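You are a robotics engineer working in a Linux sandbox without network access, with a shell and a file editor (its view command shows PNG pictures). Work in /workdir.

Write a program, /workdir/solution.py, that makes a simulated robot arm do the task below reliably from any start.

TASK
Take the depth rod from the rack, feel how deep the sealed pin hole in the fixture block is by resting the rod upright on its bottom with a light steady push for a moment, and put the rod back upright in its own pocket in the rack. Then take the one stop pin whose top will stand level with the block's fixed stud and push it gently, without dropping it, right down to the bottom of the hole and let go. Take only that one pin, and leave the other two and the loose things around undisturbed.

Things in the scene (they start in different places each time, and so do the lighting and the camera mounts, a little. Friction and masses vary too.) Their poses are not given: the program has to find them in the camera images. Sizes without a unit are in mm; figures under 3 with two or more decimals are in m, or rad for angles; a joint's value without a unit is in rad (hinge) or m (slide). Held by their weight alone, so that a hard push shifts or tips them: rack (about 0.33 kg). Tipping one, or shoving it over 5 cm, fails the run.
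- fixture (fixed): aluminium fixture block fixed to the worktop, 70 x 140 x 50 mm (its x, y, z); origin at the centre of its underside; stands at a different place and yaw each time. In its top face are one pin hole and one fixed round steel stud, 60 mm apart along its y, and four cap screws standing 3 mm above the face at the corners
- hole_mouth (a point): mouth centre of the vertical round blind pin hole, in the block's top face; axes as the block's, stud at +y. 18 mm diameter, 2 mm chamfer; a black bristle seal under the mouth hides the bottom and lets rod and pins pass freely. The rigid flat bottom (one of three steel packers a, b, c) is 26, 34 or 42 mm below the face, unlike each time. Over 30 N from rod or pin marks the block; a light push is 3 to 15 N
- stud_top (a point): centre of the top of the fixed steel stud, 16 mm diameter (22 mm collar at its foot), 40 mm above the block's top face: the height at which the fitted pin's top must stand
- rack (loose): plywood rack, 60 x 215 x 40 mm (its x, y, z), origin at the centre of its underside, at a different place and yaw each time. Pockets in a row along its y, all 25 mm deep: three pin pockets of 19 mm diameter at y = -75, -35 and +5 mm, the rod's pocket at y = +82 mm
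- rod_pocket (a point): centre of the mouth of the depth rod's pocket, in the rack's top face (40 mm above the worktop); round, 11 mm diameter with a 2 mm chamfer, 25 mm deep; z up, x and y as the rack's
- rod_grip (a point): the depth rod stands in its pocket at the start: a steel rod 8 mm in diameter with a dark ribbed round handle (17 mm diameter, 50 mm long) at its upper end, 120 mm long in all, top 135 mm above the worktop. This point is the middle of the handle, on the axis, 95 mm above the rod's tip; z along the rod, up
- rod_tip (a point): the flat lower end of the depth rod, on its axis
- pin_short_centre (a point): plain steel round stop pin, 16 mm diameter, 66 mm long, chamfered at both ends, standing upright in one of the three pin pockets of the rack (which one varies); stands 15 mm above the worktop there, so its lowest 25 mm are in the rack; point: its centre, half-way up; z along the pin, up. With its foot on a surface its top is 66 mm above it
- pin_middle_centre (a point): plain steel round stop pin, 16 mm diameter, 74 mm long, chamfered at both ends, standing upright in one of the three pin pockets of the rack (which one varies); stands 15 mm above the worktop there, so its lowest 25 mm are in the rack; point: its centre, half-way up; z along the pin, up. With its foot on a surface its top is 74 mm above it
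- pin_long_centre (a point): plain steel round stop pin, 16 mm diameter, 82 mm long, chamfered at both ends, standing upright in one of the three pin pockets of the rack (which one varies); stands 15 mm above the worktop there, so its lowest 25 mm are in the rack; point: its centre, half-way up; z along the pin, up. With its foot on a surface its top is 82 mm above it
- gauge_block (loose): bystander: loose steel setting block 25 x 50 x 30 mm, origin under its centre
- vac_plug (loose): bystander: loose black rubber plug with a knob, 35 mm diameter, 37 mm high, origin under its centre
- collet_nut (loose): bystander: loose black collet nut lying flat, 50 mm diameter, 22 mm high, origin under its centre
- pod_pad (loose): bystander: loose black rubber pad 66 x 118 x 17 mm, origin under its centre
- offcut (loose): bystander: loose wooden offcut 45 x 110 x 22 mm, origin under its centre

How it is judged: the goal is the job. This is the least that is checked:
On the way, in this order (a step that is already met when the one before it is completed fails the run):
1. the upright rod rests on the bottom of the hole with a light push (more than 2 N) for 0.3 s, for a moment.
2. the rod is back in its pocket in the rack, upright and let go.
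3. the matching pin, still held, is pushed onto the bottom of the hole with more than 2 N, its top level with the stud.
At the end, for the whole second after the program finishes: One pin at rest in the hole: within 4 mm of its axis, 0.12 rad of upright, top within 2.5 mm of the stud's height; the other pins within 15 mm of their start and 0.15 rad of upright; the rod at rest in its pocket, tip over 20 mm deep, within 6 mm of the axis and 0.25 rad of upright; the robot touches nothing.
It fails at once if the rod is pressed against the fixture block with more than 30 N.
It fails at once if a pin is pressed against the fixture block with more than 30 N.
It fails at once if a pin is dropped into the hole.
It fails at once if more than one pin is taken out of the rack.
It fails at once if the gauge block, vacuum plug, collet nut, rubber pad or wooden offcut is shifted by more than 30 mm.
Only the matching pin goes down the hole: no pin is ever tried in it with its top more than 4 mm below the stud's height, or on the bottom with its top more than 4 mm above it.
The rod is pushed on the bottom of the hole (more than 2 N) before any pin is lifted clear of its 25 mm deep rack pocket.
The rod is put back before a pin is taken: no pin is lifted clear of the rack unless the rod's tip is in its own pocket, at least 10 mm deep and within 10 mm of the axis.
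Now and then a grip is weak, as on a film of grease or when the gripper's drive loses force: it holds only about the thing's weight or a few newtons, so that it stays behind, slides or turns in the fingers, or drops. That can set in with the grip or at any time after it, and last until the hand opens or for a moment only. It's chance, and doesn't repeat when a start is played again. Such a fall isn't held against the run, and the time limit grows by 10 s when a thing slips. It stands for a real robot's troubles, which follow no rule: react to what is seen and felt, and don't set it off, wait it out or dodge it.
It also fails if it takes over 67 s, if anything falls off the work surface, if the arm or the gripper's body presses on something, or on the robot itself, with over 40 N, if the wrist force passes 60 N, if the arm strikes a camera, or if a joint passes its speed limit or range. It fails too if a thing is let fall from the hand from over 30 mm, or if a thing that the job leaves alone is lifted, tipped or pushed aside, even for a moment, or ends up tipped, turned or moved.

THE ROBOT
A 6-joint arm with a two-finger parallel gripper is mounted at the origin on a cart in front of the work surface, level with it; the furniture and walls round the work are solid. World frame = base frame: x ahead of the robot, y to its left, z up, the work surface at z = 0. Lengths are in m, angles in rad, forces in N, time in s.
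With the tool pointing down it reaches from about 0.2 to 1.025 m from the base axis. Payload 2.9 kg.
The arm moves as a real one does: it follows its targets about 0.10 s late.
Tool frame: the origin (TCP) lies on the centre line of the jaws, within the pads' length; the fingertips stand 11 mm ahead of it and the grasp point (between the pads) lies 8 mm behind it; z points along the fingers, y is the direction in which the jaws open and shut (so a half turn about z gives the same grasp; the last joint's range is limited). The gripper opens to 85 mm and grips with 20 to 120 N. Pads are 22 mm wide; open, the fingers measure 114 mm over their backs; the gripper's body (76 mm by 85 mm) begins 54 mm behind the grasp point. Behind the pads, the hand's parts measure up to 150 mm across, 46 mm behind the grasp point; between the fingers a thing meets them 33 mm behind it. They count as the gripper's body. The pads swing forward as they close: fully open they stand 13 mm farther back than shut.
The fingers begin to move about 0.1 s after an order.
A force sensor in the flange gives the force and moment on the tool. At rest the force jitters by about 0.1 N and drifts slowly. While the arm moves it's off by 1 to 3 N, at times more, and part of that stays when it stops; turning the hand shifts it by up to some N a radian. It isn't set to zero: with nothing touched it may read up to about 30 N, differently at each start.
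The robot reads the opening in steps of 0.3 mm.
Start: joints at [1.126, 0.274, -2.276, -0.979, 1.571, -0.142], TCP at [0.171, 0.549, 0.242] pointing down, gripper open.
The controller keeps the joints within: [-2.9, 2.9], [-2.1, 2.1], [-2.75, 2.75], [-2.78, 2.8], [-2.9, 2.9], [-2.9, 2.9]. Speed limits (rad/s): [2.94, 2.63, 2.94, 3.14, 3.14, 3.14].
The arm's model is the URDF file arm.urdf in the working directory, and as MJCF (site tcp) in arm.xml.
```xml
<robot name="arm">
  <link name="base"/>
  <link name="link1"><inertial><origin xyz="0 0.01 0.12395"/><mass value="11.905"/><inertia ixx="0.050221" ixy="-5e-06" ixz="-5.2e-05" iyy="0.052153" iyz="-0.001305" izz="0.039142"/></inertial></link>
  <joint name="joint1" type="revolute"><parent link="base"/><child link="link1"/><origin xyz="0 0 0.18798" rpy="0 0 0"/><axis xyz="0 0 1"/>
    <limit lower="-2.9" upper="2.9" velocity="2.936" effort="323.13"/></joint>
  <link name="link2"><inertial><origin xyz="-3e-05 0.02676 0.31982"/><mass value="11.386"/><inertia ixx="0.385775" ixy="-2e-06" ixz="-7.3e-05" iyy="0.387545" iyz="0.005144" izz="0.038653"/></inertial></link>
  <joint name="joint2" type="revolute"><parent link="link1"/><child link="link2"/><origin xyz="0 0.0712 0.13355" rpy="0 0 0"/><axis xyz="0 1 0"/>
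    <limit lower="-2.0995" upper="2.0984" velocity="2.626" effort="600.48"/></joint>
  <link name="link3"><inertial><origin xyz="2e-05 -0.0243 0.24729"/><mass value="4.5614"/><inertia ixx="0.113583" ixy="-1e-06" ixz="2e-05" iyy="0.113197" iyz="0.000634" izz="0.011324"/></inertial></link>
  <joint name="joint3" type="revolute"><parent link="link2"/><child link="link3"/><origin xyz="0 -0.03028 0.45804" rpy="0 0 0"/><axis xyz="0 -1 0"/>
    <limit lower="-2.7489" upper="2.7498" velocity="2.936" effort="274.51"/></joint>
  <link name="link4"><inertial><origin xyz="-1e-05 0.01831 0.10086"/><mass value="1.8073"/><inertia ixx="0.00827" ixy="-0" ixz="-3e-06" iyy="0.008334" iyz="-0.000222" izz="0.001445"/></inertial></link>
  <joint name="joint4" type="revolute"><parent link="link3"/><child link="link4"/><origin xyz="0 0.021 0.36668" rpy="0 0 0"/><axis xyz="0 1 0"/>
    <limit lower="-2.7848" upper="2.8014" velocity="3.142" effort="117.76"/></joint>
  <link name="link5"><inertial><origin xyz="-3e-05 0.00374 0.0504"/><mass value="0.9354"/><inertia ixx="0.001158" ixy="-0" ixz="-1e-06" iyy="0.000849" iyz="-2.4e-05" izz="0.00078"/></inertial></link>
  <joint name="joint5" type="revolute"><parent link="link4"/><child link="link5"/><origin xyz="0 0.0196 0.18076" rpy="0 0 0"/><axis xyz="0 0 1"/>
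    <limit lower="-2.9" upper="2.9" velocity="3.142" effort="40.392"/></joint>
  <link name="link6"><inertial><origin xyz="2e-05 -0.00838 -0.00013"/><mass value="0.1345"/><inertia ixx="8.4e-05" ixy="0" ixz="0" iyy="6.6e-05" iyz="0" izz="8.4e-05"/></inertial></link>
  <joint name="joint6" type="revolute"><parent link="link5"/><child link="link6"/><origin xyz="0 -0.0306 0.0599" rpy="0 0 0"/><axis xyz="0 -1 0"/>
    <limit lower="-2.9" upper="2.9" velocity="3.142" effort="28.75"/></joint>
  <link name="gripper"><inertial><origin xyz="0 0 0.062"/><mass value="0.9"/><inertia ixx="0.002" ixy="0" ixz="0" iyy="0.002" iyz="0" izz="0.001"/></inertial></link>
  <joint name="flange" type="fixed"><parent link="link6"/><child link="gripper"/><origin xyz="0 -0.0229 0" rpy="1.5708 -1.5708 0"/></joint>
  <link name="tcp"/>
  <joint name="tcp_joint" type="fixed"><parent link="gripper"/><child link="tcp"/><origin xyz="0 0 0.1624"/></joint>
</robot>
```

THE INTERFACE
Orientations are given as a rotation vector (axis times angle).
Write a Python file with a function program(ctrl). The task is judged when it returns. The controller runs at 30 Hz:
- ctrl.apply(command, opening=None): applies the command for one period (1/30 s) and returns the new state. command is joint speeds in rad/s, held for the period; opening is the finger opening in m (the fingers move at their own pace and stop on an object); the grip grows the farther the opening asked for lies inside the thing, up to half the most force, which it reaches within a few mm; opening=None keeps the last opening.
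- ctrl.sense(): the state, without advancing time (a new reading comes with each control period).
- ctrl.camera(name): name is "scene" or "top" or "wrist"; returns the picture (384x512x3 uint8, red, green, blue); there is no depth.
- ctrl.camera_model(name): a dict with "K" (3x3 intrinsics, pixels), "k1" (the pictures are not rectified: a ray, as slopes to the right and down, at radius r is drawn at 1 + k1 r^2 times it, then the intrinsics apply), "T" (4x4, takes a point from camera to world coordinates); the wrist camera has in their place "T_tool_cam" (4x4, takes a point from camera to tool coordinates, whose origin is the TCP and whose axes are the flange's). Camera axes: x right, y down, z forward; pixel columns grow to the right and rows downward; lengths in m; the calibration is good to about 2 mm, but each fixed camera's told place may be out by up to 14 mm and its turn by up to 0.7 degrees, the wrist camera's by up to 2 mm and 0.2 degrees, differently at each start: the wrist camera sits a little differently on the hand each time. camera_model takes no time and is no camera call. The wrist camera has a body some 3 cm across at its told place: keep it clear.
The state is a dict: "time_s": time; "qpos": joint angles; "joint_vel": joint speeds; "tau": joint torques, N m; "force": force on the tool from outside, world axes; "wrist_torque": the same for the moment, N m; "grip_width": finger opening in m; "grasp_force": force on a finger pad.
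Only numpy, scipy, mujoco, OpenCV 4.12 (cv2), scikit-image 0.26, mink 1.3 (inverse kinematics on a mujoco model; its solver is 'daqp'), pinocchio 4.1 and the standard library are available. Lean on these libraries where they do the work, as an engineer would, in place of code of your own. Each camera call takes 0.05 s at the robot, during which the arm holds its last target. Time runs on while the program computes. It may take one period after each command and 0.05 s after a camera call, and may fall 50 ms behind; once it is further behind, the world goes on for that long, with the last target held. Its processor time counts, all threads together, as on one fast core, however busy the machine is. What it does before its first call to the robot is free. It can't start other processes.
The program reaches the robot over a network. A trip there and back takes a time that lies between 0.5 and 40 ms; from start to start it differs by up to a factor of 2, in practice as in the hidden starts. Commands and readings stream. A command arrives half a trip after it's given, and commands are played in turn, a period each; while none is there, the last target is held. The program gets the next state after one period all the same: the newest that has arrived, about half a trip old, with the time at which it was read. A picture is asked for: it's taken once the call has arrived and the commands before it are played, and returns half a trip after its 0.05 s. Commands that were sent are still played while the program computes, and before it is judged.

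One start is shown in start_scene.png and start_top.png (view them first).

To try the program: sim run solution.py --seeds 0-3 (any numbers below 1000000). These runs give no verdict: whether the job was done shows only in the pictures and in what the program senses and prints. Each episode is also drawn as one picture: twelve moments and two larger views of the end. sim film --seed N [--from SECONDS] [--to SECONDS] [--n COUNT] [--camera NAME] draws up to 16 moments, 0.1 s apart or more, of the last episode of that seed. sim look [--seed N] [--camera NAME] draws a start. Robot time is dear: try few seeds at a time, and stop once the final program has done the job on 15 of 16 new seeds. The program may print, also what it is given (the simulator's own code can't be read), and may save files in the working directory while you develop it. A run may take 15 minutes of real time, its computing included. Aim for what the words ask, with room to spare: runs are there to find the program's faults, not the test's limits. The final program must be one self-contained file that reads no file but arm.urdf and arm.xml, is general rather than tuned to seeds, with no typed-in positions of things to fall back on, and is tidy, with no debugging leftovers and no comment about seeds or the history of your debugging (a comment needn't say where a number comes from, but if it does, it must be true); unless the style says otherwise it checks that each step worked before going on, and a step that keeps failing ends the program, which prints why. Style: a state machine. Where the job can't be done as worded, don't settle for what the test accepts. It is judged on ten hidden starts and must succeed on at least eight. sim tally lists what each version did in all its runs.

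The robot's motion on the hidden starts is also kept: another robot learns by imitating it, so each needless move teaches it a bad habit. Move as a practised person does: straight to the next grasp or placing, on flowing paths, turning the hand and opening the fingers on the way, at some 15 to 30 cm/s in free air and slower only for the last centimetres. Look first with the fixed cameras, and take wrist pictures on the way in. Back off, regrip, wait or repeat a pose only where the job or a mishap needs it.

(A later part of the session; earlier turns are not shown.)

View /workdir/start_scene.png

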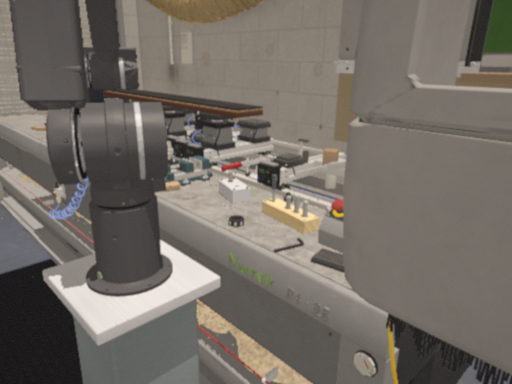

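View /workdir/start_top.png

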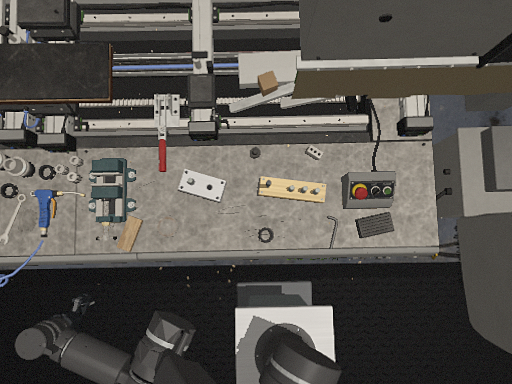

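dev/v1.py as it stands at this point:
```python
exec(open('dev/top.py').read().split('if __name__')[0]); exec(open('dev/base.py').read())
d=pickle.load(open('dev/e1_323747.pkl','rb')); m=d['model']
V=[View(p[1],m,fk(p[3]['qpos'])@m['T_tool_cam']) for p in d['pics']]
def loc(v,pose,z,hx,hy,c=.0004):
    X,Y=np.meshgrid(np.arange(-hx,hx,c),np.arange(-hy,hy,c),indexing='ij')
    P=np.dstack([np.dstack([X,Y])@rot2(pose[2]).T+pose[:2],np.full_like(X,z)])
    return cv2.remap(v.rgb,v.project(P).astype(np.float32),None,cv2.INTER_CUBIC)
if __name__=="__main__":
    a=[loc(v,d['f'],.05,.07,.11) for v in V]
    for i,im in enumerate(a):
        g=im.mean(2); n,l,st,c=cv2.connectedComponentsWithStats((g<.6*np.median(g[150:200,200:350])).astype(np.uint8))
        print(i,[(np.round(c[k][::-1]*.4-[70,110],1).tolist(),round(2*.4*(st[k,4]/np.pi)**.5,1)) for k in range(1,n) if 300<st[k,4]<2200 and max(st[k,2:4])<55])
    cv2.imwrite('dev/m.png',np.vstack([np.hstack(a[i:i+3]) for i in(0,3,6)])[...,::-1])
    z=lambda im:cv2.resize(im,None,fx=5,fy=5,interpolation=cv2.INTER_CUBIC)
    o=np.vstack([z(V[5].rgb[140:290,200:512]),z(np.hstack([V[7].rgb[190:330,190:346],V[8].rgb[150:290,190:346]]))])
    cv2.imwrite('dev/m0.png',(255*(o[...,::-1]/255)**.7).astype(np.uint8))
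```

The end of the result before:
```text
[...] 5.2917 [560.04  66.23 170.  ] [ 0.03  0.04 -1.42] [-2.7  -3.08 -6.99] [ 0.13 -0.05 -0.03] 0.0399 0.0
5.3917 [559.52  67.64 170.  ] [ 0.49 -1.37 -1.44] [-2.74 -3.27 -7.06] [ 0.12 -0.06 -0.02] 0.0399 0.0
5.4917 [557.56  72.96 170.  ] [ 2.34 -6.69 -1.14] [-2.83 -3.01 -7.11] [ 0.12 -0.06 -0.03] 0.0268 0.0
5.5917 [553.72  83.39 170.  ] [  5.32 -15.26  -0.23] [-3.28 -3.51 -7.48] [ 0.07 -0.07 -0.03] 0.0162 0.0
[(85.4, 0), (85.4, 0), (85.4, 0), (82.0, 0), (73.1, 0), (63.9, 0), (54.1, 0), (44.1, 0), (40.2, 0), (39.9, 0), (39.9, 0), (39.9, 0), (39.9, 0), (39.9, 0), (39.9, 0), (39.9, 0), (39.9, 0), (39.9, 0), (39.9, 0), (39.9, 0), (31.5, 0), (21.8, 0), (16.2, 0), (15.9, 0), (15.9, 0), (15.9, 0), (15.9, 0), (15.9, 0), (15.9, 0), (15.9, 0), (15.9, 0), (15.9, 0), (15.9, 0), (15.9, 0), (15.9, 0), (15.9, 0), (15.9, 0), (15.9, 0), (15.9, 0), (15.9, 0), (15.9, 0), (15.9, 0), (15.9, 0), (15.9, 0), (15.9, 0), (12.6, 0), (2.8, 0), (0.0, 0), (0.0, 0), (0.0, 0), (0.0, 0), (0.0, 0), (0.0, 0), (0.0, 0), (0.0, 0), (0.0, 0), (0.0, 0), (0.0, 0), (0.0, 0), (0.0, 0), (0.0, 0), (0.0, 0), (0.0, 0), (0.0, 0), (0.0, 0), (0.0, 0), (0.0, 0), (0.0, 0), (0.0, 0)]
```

```bash
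cd /workdir; cat > dev/v3.py <<'E'
exec(open('dev/v1.py').read().split('\nif __name__')[0])
np.set_printoptions(precision=4,suppress=True,linewidth=170)
L=d['log']; Q=np.array([l[1] for l in L]); q=np.array([l[2]['qpos'] for l in L]); v=np.array([l[2]['joint_vel'] for l in L]); t=np.array([l[2]['time_s'] for l in L]); tau=np.array([l[2]['tau'] for l in L])
a=np.gradient(v,t,axis=0)
for j in range(6):
  best=[]
  for dl in np.arange(0,4,.25):
    Qd=np.interp(np.arange(len(t))-dl,np.arange(len(t)),Q[:,j]); X=np.c_[v[:,j],a[:,j],np.tanh(v[:,j]/.01)][105:]; y=(Qd-q[:,j])[105:]
    c=np.linalg.lstsq(X,y,rcond=None)[0]; best.append((np.std(X@c-y),dl,c))
  print(j,min(best,key=lambda b:b[0]),best[6])
try:
    import matplotlib; matplotlib.use('Agg'); import matplotlib.pyplot as P
    f,ax=P.subplots(6,figsize=(16,12))
    for j in range(6):
        Qd=np.interp(np.arange(len(t))-4,np.arange(len(t)),Q[:,j]); ax[j].plot(t[95:],(Qd-q[:,j])[95:]*1e3,'.-'); ax[j].plot(t[95:],v[95:,j]*10); ax[j].grid()
    P.savefig('dev/m.png')
except Exception as e: print(e)
E
python dev/v3.py
```

View /workdir/dev/m.png

```text
0 (np.float64(0.00042998837509457163), np.float64(3.75), array([0.0016, 0.0021, 0.0013])) (np.float64(0.0007801859971690753), np.float64(1.5), array([0.0736, 0.0049, 0.002 ]))
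1 (np.float64(0.002789203868537525), np.float64(3.75), array([0.0153, 0.0019, 0.0032])) (np.float64(0.0031472337699322162), np.float64(1.5), array([0.0802, 0.0059, 0.0035]))
2 (np.float64(0.003102225495670975), np.float64(3.75), array([-0.0058,  0.0036,  0.0049])) (np.float64(0.0035158481101211438), np.float64(1.5), array([0.0632, 0.0073, 0.0044]))
3 (np.float64(0.001921592231923605), np.float64(3.75), array([0.0065, 0.    , 0.003 ])) (np.float64(0.002510501237980683), np.float64(1.5), array([0.0812, 0.0027, 0.0025]))
4 (np.float64(7.313872465896429e-06), np.float64(3.75), array([-0.2841,  0.    ,  0.0029])) (np.float64(7.3189192423915084e-06), np.float64(1.5), array([-0.2831,  0.    ,  0.0029]))
5 (np.float64(0.001854960721480033), np.float64(2.5), array([ 0.0492, -0.    , -0.0005])) (np.float64(0.0020568958363012878), np.float64(1.5), array([ 0.0825,  0.002 , -0.0005]))
No module named 'matplotlib'
```

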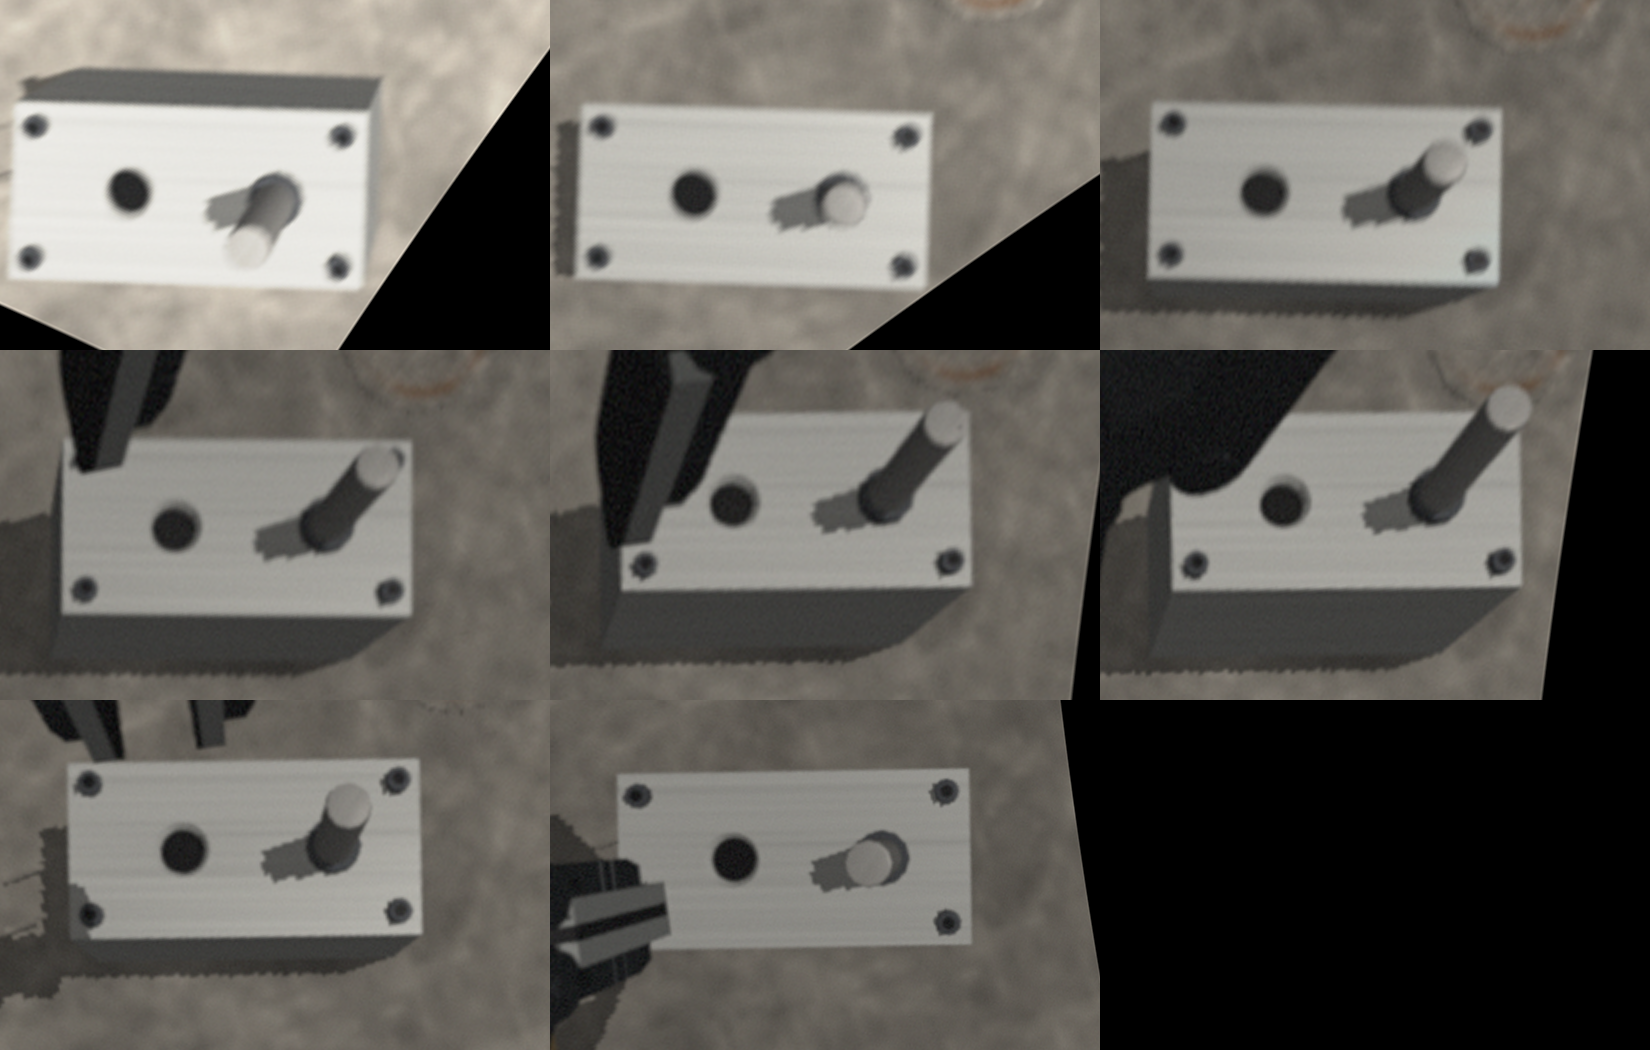

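```bash
cd /workdir; cat > dev/plot.py <<'E'
import cv2,numpy as np
def plot(rows,t,name='dev/p.png',W=1600,H=190):
    out=[]
    for title,ys in rows:
        im=np.full((H,W,3),255,np.uint8); ys=np.array(ys,float); lo,hi=np.nanmin(ys),np.nanmax(ys)+1e-9
        X=lambda x:(x-t[0])/(t[-1]-t[0])*(W-60)+50; Y=lambda y:H-10-(y-lo)/(hi-lo)*(H-25)
        st=10**np.floor(np.log10((hi-lo)/2)); st*=1 if (hi-lo)/st<7 else 2 if (hi-lo)/st<14 else 5
        for g in np.arange(np.ceil(lo/st)*st,hi,st): cv2.line(im,(50,int(Y(g))),(W,int(Y(g))),(215,)*3); cv2.putText(im,f'{g:.4g}' if abs(g)>1e-9 else '0',(0,int(Y(g))+4),0,.4,0)
        for g in np.arange(np.ceil(t[0]),t[-1]): cv2.line(im,(int(X(g)),0),(int(X(g)),H),(215,)*3); cv2.putText(im,f'{g:.0f}',(int(X(g)),H-1),0,.35,0)
        for y,c in zip(ys,[(0,0,220),(0,150,0),(220,0,0),(0,0,0)]): cv2.polylines(im,[np.c_[X(t),Y(np.nan_to_num(y))].astype(np.int32)],False,c,1,cv2.LINE_AA)
        cv2.putText(im,title,(60,12),0,.45,0); out.append(im)
    cv2.imwrite(name,np.vstack(out))
E
sed -i '/^try:/,$d' dev/v3.py; cat >> dev/v3.py <<'E'
from plot import plot
plot([(f'j{j+1} err mrad(red) v*10',[(np.interp(np.arange(len(t))-3.7,np.arange(len(t)),Q[:,j])-q[:,j])[85:]*1e3,v[85:,j]*10]) for j in range(6)],t[85:])
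for i in range(104,135): print(t[i],(Q[i]-Q[i-1])[1:4]*30,v[i,1:4],(Q[i]-q[i])[1:4]*1e3,tau[i,1:4])
E
python dev/v3.py
```

View /workdir/dev/p.png

```text
0 (np.float64(0.00042998837509457163), np.float64(3.75), array([0.0016, 0.0021, 0.0013])) (np.float64(0.0007801859971690753), np.float64(1.5), array([0.0736, 0.0049, 0.002 ]))
1 (np.float64(0.002789203868537525), np.float64(3.75), array([0.0153, 0.0019, 0.0032])) (np.float64(0.0031472337699322162), np.float64(1.5), array([0.0802, 0.0059, 0.0035]))
2 (np.float64(0.003102225495670975), np.float64(3.75), array([-0.0058,  0.0036,  0.0049])) (np.float64(0.0035158481101211438), np.float64(1.5), array([0.0632, 0.0073, 0.0044]))
3 (np.float64(0.001921592231923605), np.float64(3.75), array([0.0065, 0.    , 0.003 ])) (np.float64(0.002510501237980683), np.float64(1.5), array([0.0812, 0.0027, 0.0025]))
4 (np.float64(7.313872465896429e-06), np.float64(3.75), array([-0.2841,  0.    ,  0.0029])) (np.float64(7.3189192423915084e-06), np.float64(1.5), array([-0.2831,  0.    ,  0.0029]))
5 (np.float64(0.001854960721480033), np.float64(2.5), array([ 0.0492, -0.    , -0.0005])) (np.float64(0.0020568958363012878), np.float64(1.5), array([ 0.0825,  0.002 , -0.0005]))
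3.9833 [-0. -0. -0.] [ 0.0001 -0.0004  0.0003] [ 0.1518 -0.2866  0.3424] [-0.5904 33.8445  0.0426]
4.1 [ 0.0033 -0.001  -0.0043] [-0.0001 -0.0002  0.0009] [ 0.2543 -0.3176  0.1884] [-1.151  34.227   0.0302]
4.1333 [ 0.0209 -0.0067 -0.0276] [-0.0001  0.0003 -0.0006] [ 0.9737 -0.5293 -0.7411] [-1.2179 34.3357  0.018 ]
4.1667 [ 0.0514 -0.0163 -0.0676] [ 0.0005  0.0001 -0.0009] [ 2.6678 -1.0792 -2.9863] [-0.009  34.2923 -0.1473]
4.2 [ 0.0899 -0.0282 -0.1181] [-0.0007 -0.0004 -0.0003] [ 5.6584 -2.0103 -6.9137] [ 6.3487 33.6458 -1.0278]
4.2333 [ 0.1323 -0.0408 -0.1732] [ 0.0025 -0.0001  0.0005] [ 10.0652  -3.375  -12.699 ] [20.7202 31.8544 -3.5234]
4.2667 [ 0.1752 -0.0529 -0.228 ] [ 0.0233  0.0006 -0.0006] [ 15.5267  -5.1479 -20.2683] [34.4247 28.4755 -8.4097]
4.3 [ 0.2153 -0.0632 -0.2784] [ 0.0543 -0.0022 -0.0269] [ 21.4565  -7.2427 -29.4235] [ 47.5379  23.1739 -15.2328]
4.3333 [ 0.2501 -0.0709 -0.321 ] [ 0.0954  0.0005 -0.1501] [ 27.3027  -9.6117 -37.292 ] [ 57.5585  15.7641 -16.7442]
4.3667 [ 0.2775 -0.0757 -0.3531] [ 0.1448 -0.0002 -0.2495] [ 32.5753 -12.1383 -42.2727] [ 64.018    6.2895 -15.3729]
4.4 [ 0.2956 -0.0772 -0.3728] [ 0.1938 -0.0002 -0.3031] [ 36.8062 -14.7208 -45.4183] [ 66.2097  -5.0188 -14.2681]
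4.4333 [ 0.3034 -0.0756 -0.3791] [ 0.2415 -0.025  -0.3339] [ 39.6648 -16.885  -47.4212] [ 63.9977 -12.2474 -13.7385]
4.4667 [ 0.3002 -0.0713 -0.3716] [ 0.2786 -0.0554 -0.343 ] [ 40.9872 -17.9323 -48.4855] [ 52.8909 -11.4288 -13.2756]
4.5 [ 0.286  -0.0648 -0.3508] [ 0.305  -0.0761 -0.3505] [ 40.7438 -17.884  -48.5992] [ 41.3549  -8.5491 -13.633 ]
4.5333 [ 0.2614 -0.0566 -0.3179] [ 0.3201 -0.0877 -0.3594] [ 39.0032 -17.0087 -47.3752] [ 29.2905  -5.0641 -13.7934]
4.5667 [ 0.2277 -0.0472 -0.275 ] [ 0.3232 -0.0891 -0.3589] [ 35.8319 -15.6159 -44.5239] [ 16.8241  -2.0009 -13.6069]
4.6 [ 0.1872 -0.0374 -0.2246] [ 0.315  -0.082  -0.3459] [ 31.3774 -13.9824 -40.2507] [  4.202    0.1467 -13.2962]
4.6333 [ 0.1426 -0.0277 -0.1703] [ 0.2963 -0.0726 -0.3178] [ 25.9092 -12.3146 -34.8315] [ -8.1931   1.3266 -12.9814]
4.6667 [ 0.0974 -0.0185 -0.1159] [ 0.2669 -0.0609 -0.283 ] [ 19.7468 -10.7353 -28.6755] [-20.4694   0.1488 -12.9719]
4.7 [ 0.0559 -0.0105 -0.0664] [ 0.2278 -0.0533 -0.2483] [ 13.3591  -9.2006 -21.9944] [-32.0105  -0.9971 -12.5993]
4.7333 [ 0.0228 -0.0042 -0.0271] [ 0.1805 -0.0484 -0.1971] [  7.3108  -7.6174 -15.4412] [-41.0785  -1.1112 -12.1982]
4.7667 [ 0.0036 -0.0007 -0.0042] [ 0.1284 -0.0406 -0.1451] [ 2.2922 -6.1384 -9.8776] [-46.3193  -0.6812 -12.0435]
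4.8 [ 0.  0. -0.] [ 0.0761 -0.0347 -0.0941] [-1.0858 -4.8455 -5.9407] [-46.5808  -0.1519 -12.1118]
4.8333 [-0.  0.  0.] [ 0.029  -0.0255 -0.0538] [-2.8105 -3.837  -3.5131] [-40.9457   0.0498 -12.352 ]
4.8667 [ 0.  0. -0.] [-0.0023 -0.0171 -0.032 ] [-3.1272 -3.1248 -2.174 ] [-33.5751  -0.2583 -12.6056]
4.9 [-0. -0. -0.] [-0.0007 -0.0091 -0.0196] [-3.1329 -2.672  -1.3248] [-40.8444  -1.2216 -12.4706]
4.9333 [-0.  0.  0.] [-0.0009 -0.0056 -0.0096] [-3.1357 -2.4384 -0.8585] [-46.6614  -2.1704 -12.5546]
4.9667 [0. 0. 0.] [-0.0008 -0.0043 -0.0049] [-3.1396 -2.2948 -0.6049] [-51.6154  -2.9123 -12.6606]
5.0 [-0.  0.  0.] [-0.0004 -0.0041 -0.0038] [-3.1284 -2.1583 -0.4444] [-56.0821  -3.341  -12.7041]
5.0333 [ 0.  0. -0.] [-0.001  -0.003  -0.0047] [-3.1183 -2.0278 -0.3229] [-60.3097  -3.498  -12.7151]
5.0667 [-0. -0. -0.] [ 0.0004 -0.0053 -0.0019] [-3.1466 -1.8603 -0.2189] [-64.3642  -3.4717 -12.7237]
```

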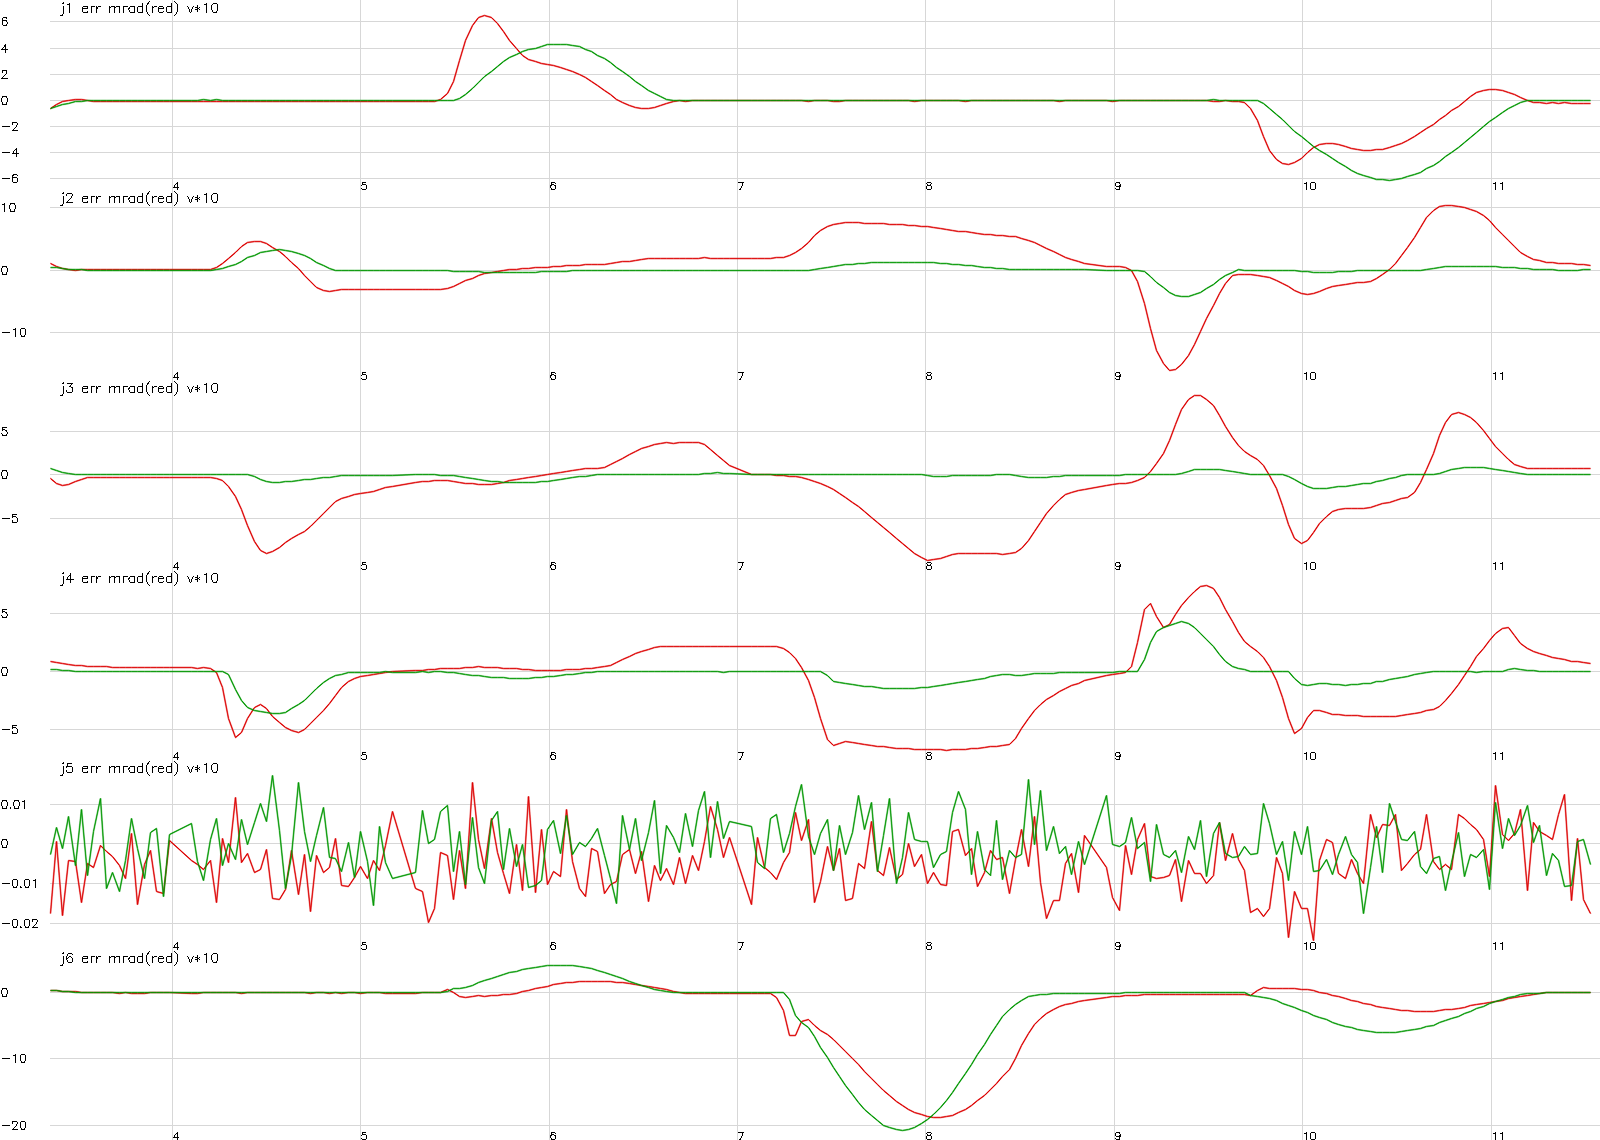

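```bash
cd /workdir; cat > dev/v4.py <<'E'
exec(open('dev/v3.py').read().split('for j in range(6):')[0])
from plot import plot
G=[];MM=[]
for i in range(len(t)):
    D.qpos[:]=q[i]; D.qvel[:]=v[i]; mujoco.mj_forward(M,D); G.append(D.qfrc_bias.copy()); r=np.zeros(6); mujoco.mj_mulM(M,D,r,a[i]); MM.append(r)
G=np.array(G); u=tau-G; MM=np.array(MM); rows=[]
for j in (0,1,2,3):
  best=[]
  for dl in np.arange(0,5,.1):
   for al in (1,.8,.6,.5,.4):
    Qd=np.interp(np.arange(len(t))-dl,np.arange(len(t)),Q[:,j])
    for i in range(1,len(t)): Qd[i]=Qd[i-1]+al*(Qd[i]-Qd[i-1])
    e=Qd-q[:,j]; X=np.c_[e,v[:,j],np.gradient(Qd)*30]; dX=np.c_[np.diff(X,axis=0),e[1:]/30][105:]; y=np.diff(u[:,j])[105:]
    c=np.linalg.lstsq(dX,y,rcond=None)[0]; best.append((np.std(dX@c-y),dl,al,c,u[:,j]-X@c[:3]))
  b=min(best,key=lambda b:b[0]); print(j,b[:4])
  rows+=[(f'j{j+1} tau-g, integrator(green), friction(blue)',[u[100:,j],b[4][100:],(u-MM)[100:,j]]),('v',[v[100:,j]])]
plot(rows,t[100:],H=160)
E
python dev/v4.py
```

View /workdir/dev/p.png

```text
0 (np.float64(0.5173534927870926), np.float64(2.4000000000000004), 0.4, array([ 4001.8086,  -359.2643,   300.0449, 28272.2535]))
1 (np.float64(2.6324948821539156), np.float64(2.4000000000000004), 0.4, array([ 8084.9159,  -603.0266,   680.7389, 10761.4087]))
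2 (np.float64(0.9992864952494112), np.float64(1.2000000000000002), 0.4, array([3313.2367, -179.2274,   77.0787, 4596.2837]))
3 (np.float64(0.3198113660510173), np.float64(1.7000000000000002), 0.4, array([1625.4983,  -30.9675,   -1.9029, 1501.0491]))
```

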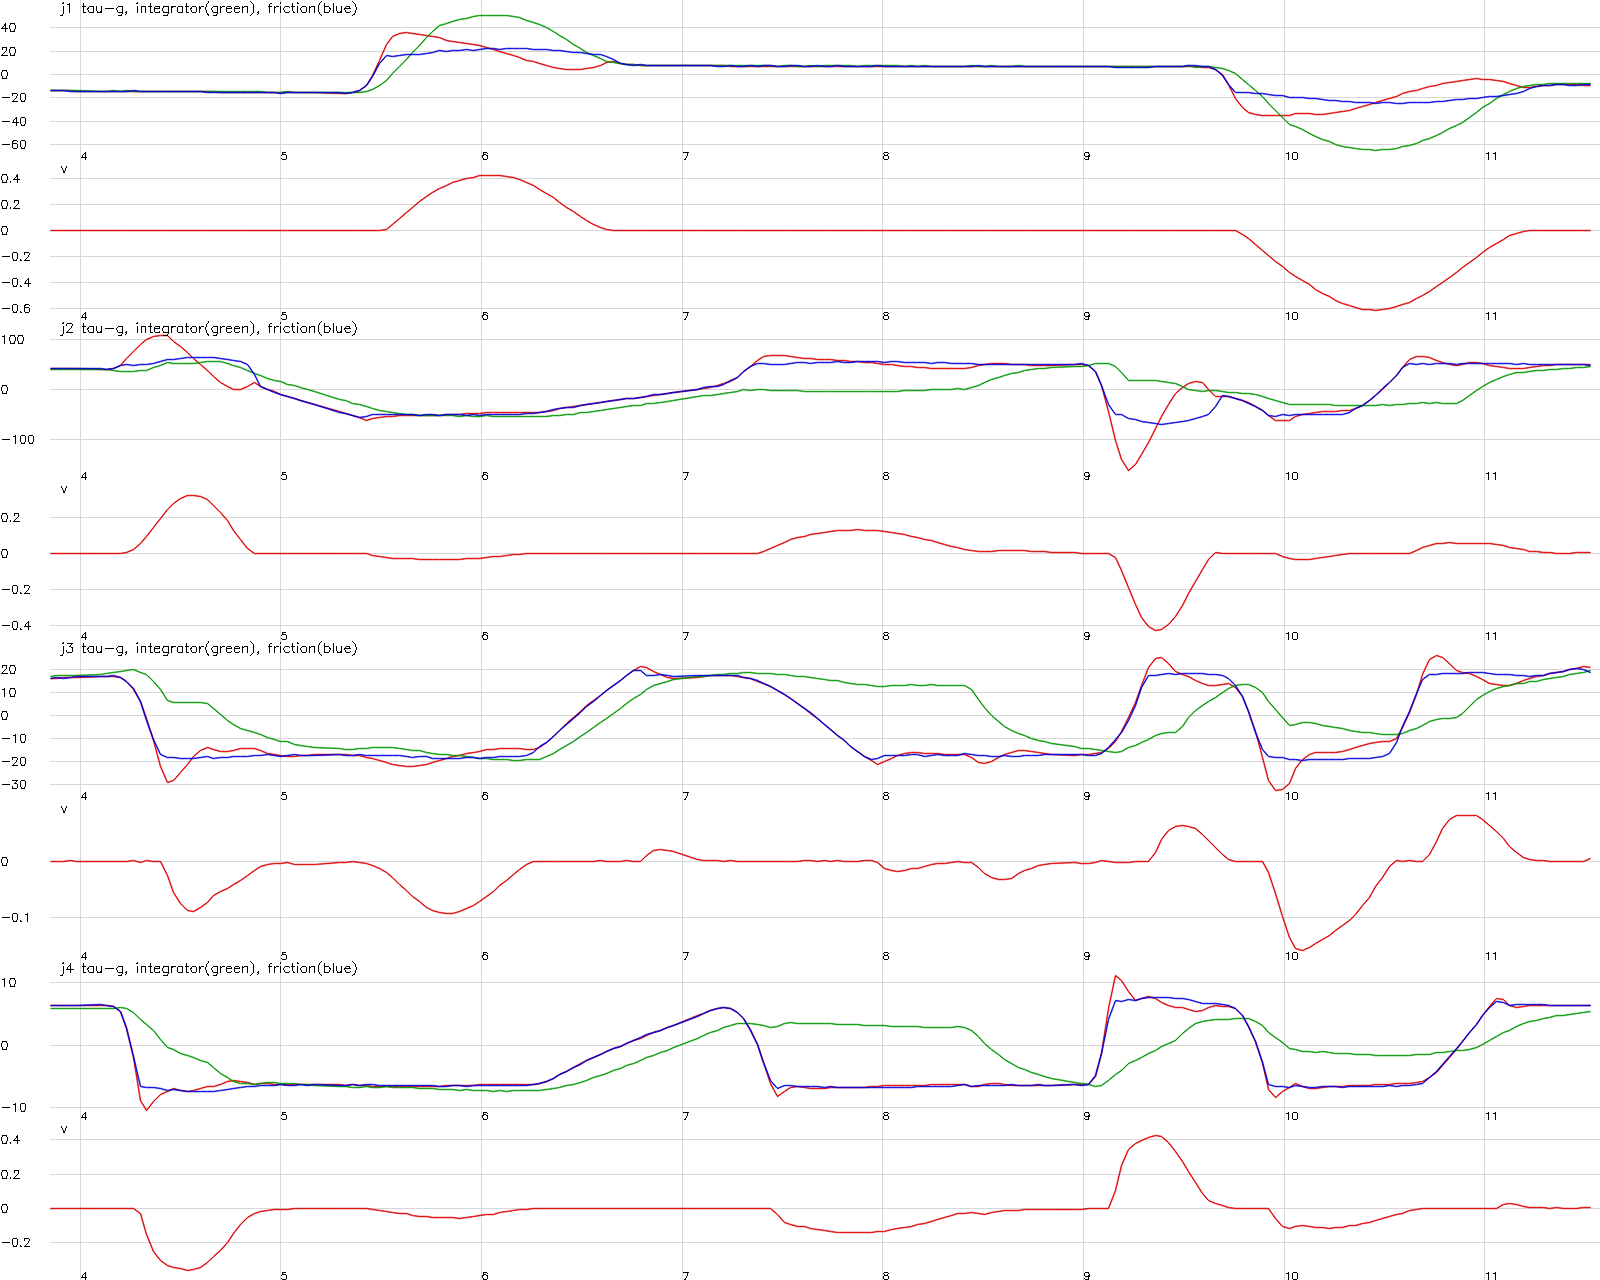

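```bash
cd /workdir; cat > dev/v5.py <<'E'
exec(open('dev/v4.py').read().split('for j in (0,1,2,3):')[0])
np.set_printoptions(precision=3)
n=len(t); sh=lambda X,k:X[np.clip(np.arange(n)-k,0,n-1)]
Vc=(Q-sh(Q,1))*30
for j in (0,1,2,3,5):
  best=[]
  for kind in range(5):
   for thr in (.2,.25,.3,.35,.4):
    gate=abs(sh(Vc,kind)).max(1)<thr
    for dl in np.arange(2,4.6,.1):
     e=np.interp(np.arange(n)-dl,np.arange(n),Q[:,j])-q[:,j]
     X=np.column_stack([Q[:,j]-q[:,j],v[:,j]]+[sh(Vc,k)[:,j] for k in range(7)])
     dX=np.c_[(gate*(e+sh(e,1))/2)[1:]*np.diff(t),np.diff(X,axis=0)][105:]; y=np.diff(u[:,j])[105:]
     c=np.linalg.lstsq(dX,y,rcond=None)[0]; best.append((round(np.std(dX@c-y),3),kind,thr,round(dl,2),c[:3],c[3:]/c[1]*30))
  print(j,*min(best,key=lambda b:b[0]))
print(np.c_[v[190:240:3,5],u[190:240:3,5]].T)
E
python dev/v5.py
```

```text
0 0.37 4 0.3 3.8 [22620.116  4743.51   -364.331] [-0.86  -1.587  1.567 -1.651  1.399 -0.966  0.656]
1 0.884 4 0.3 3.7 [34957.734  8809.018  -614.131] [-0.931 -0.914 -0.403  0.484 -0.031  0.078  0.085]
2 0.345 4 0.3 3.6 [14778.286  3960.663  -193.956] [-0.844 -1.299 -0.025 -0.45   0.346 -0.156  0.019]
3 0.131 4 0.3 3.6 [5738.585 1725.575  -39.079] [-0.996 -0.969 -0.584 -0.172 -0.173 -0.026 -0.099]
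5 0.032 4 0.2 3.6 [989.717 447.234  -4.525] [-0.953 -1.048 -0.706 -0.296 -0.268  0.073 -0.296]
[[-0.     0.    -0.345 -0.665 -1.124 -1.538 -1.859 -2.042 -2.062 -1.916 -1.624 -1.224 -0.778 -0.364 -0.112 -0.026 -0.01 ]
 [ 1.808  0.697 -3.227 -3.215 -3.531 -3.771 -3.836 -3.727 -3.459 -3.037 -2.591 -2.105 -1.715 -1.517 -1.618 -1.836 -1.846]]
```

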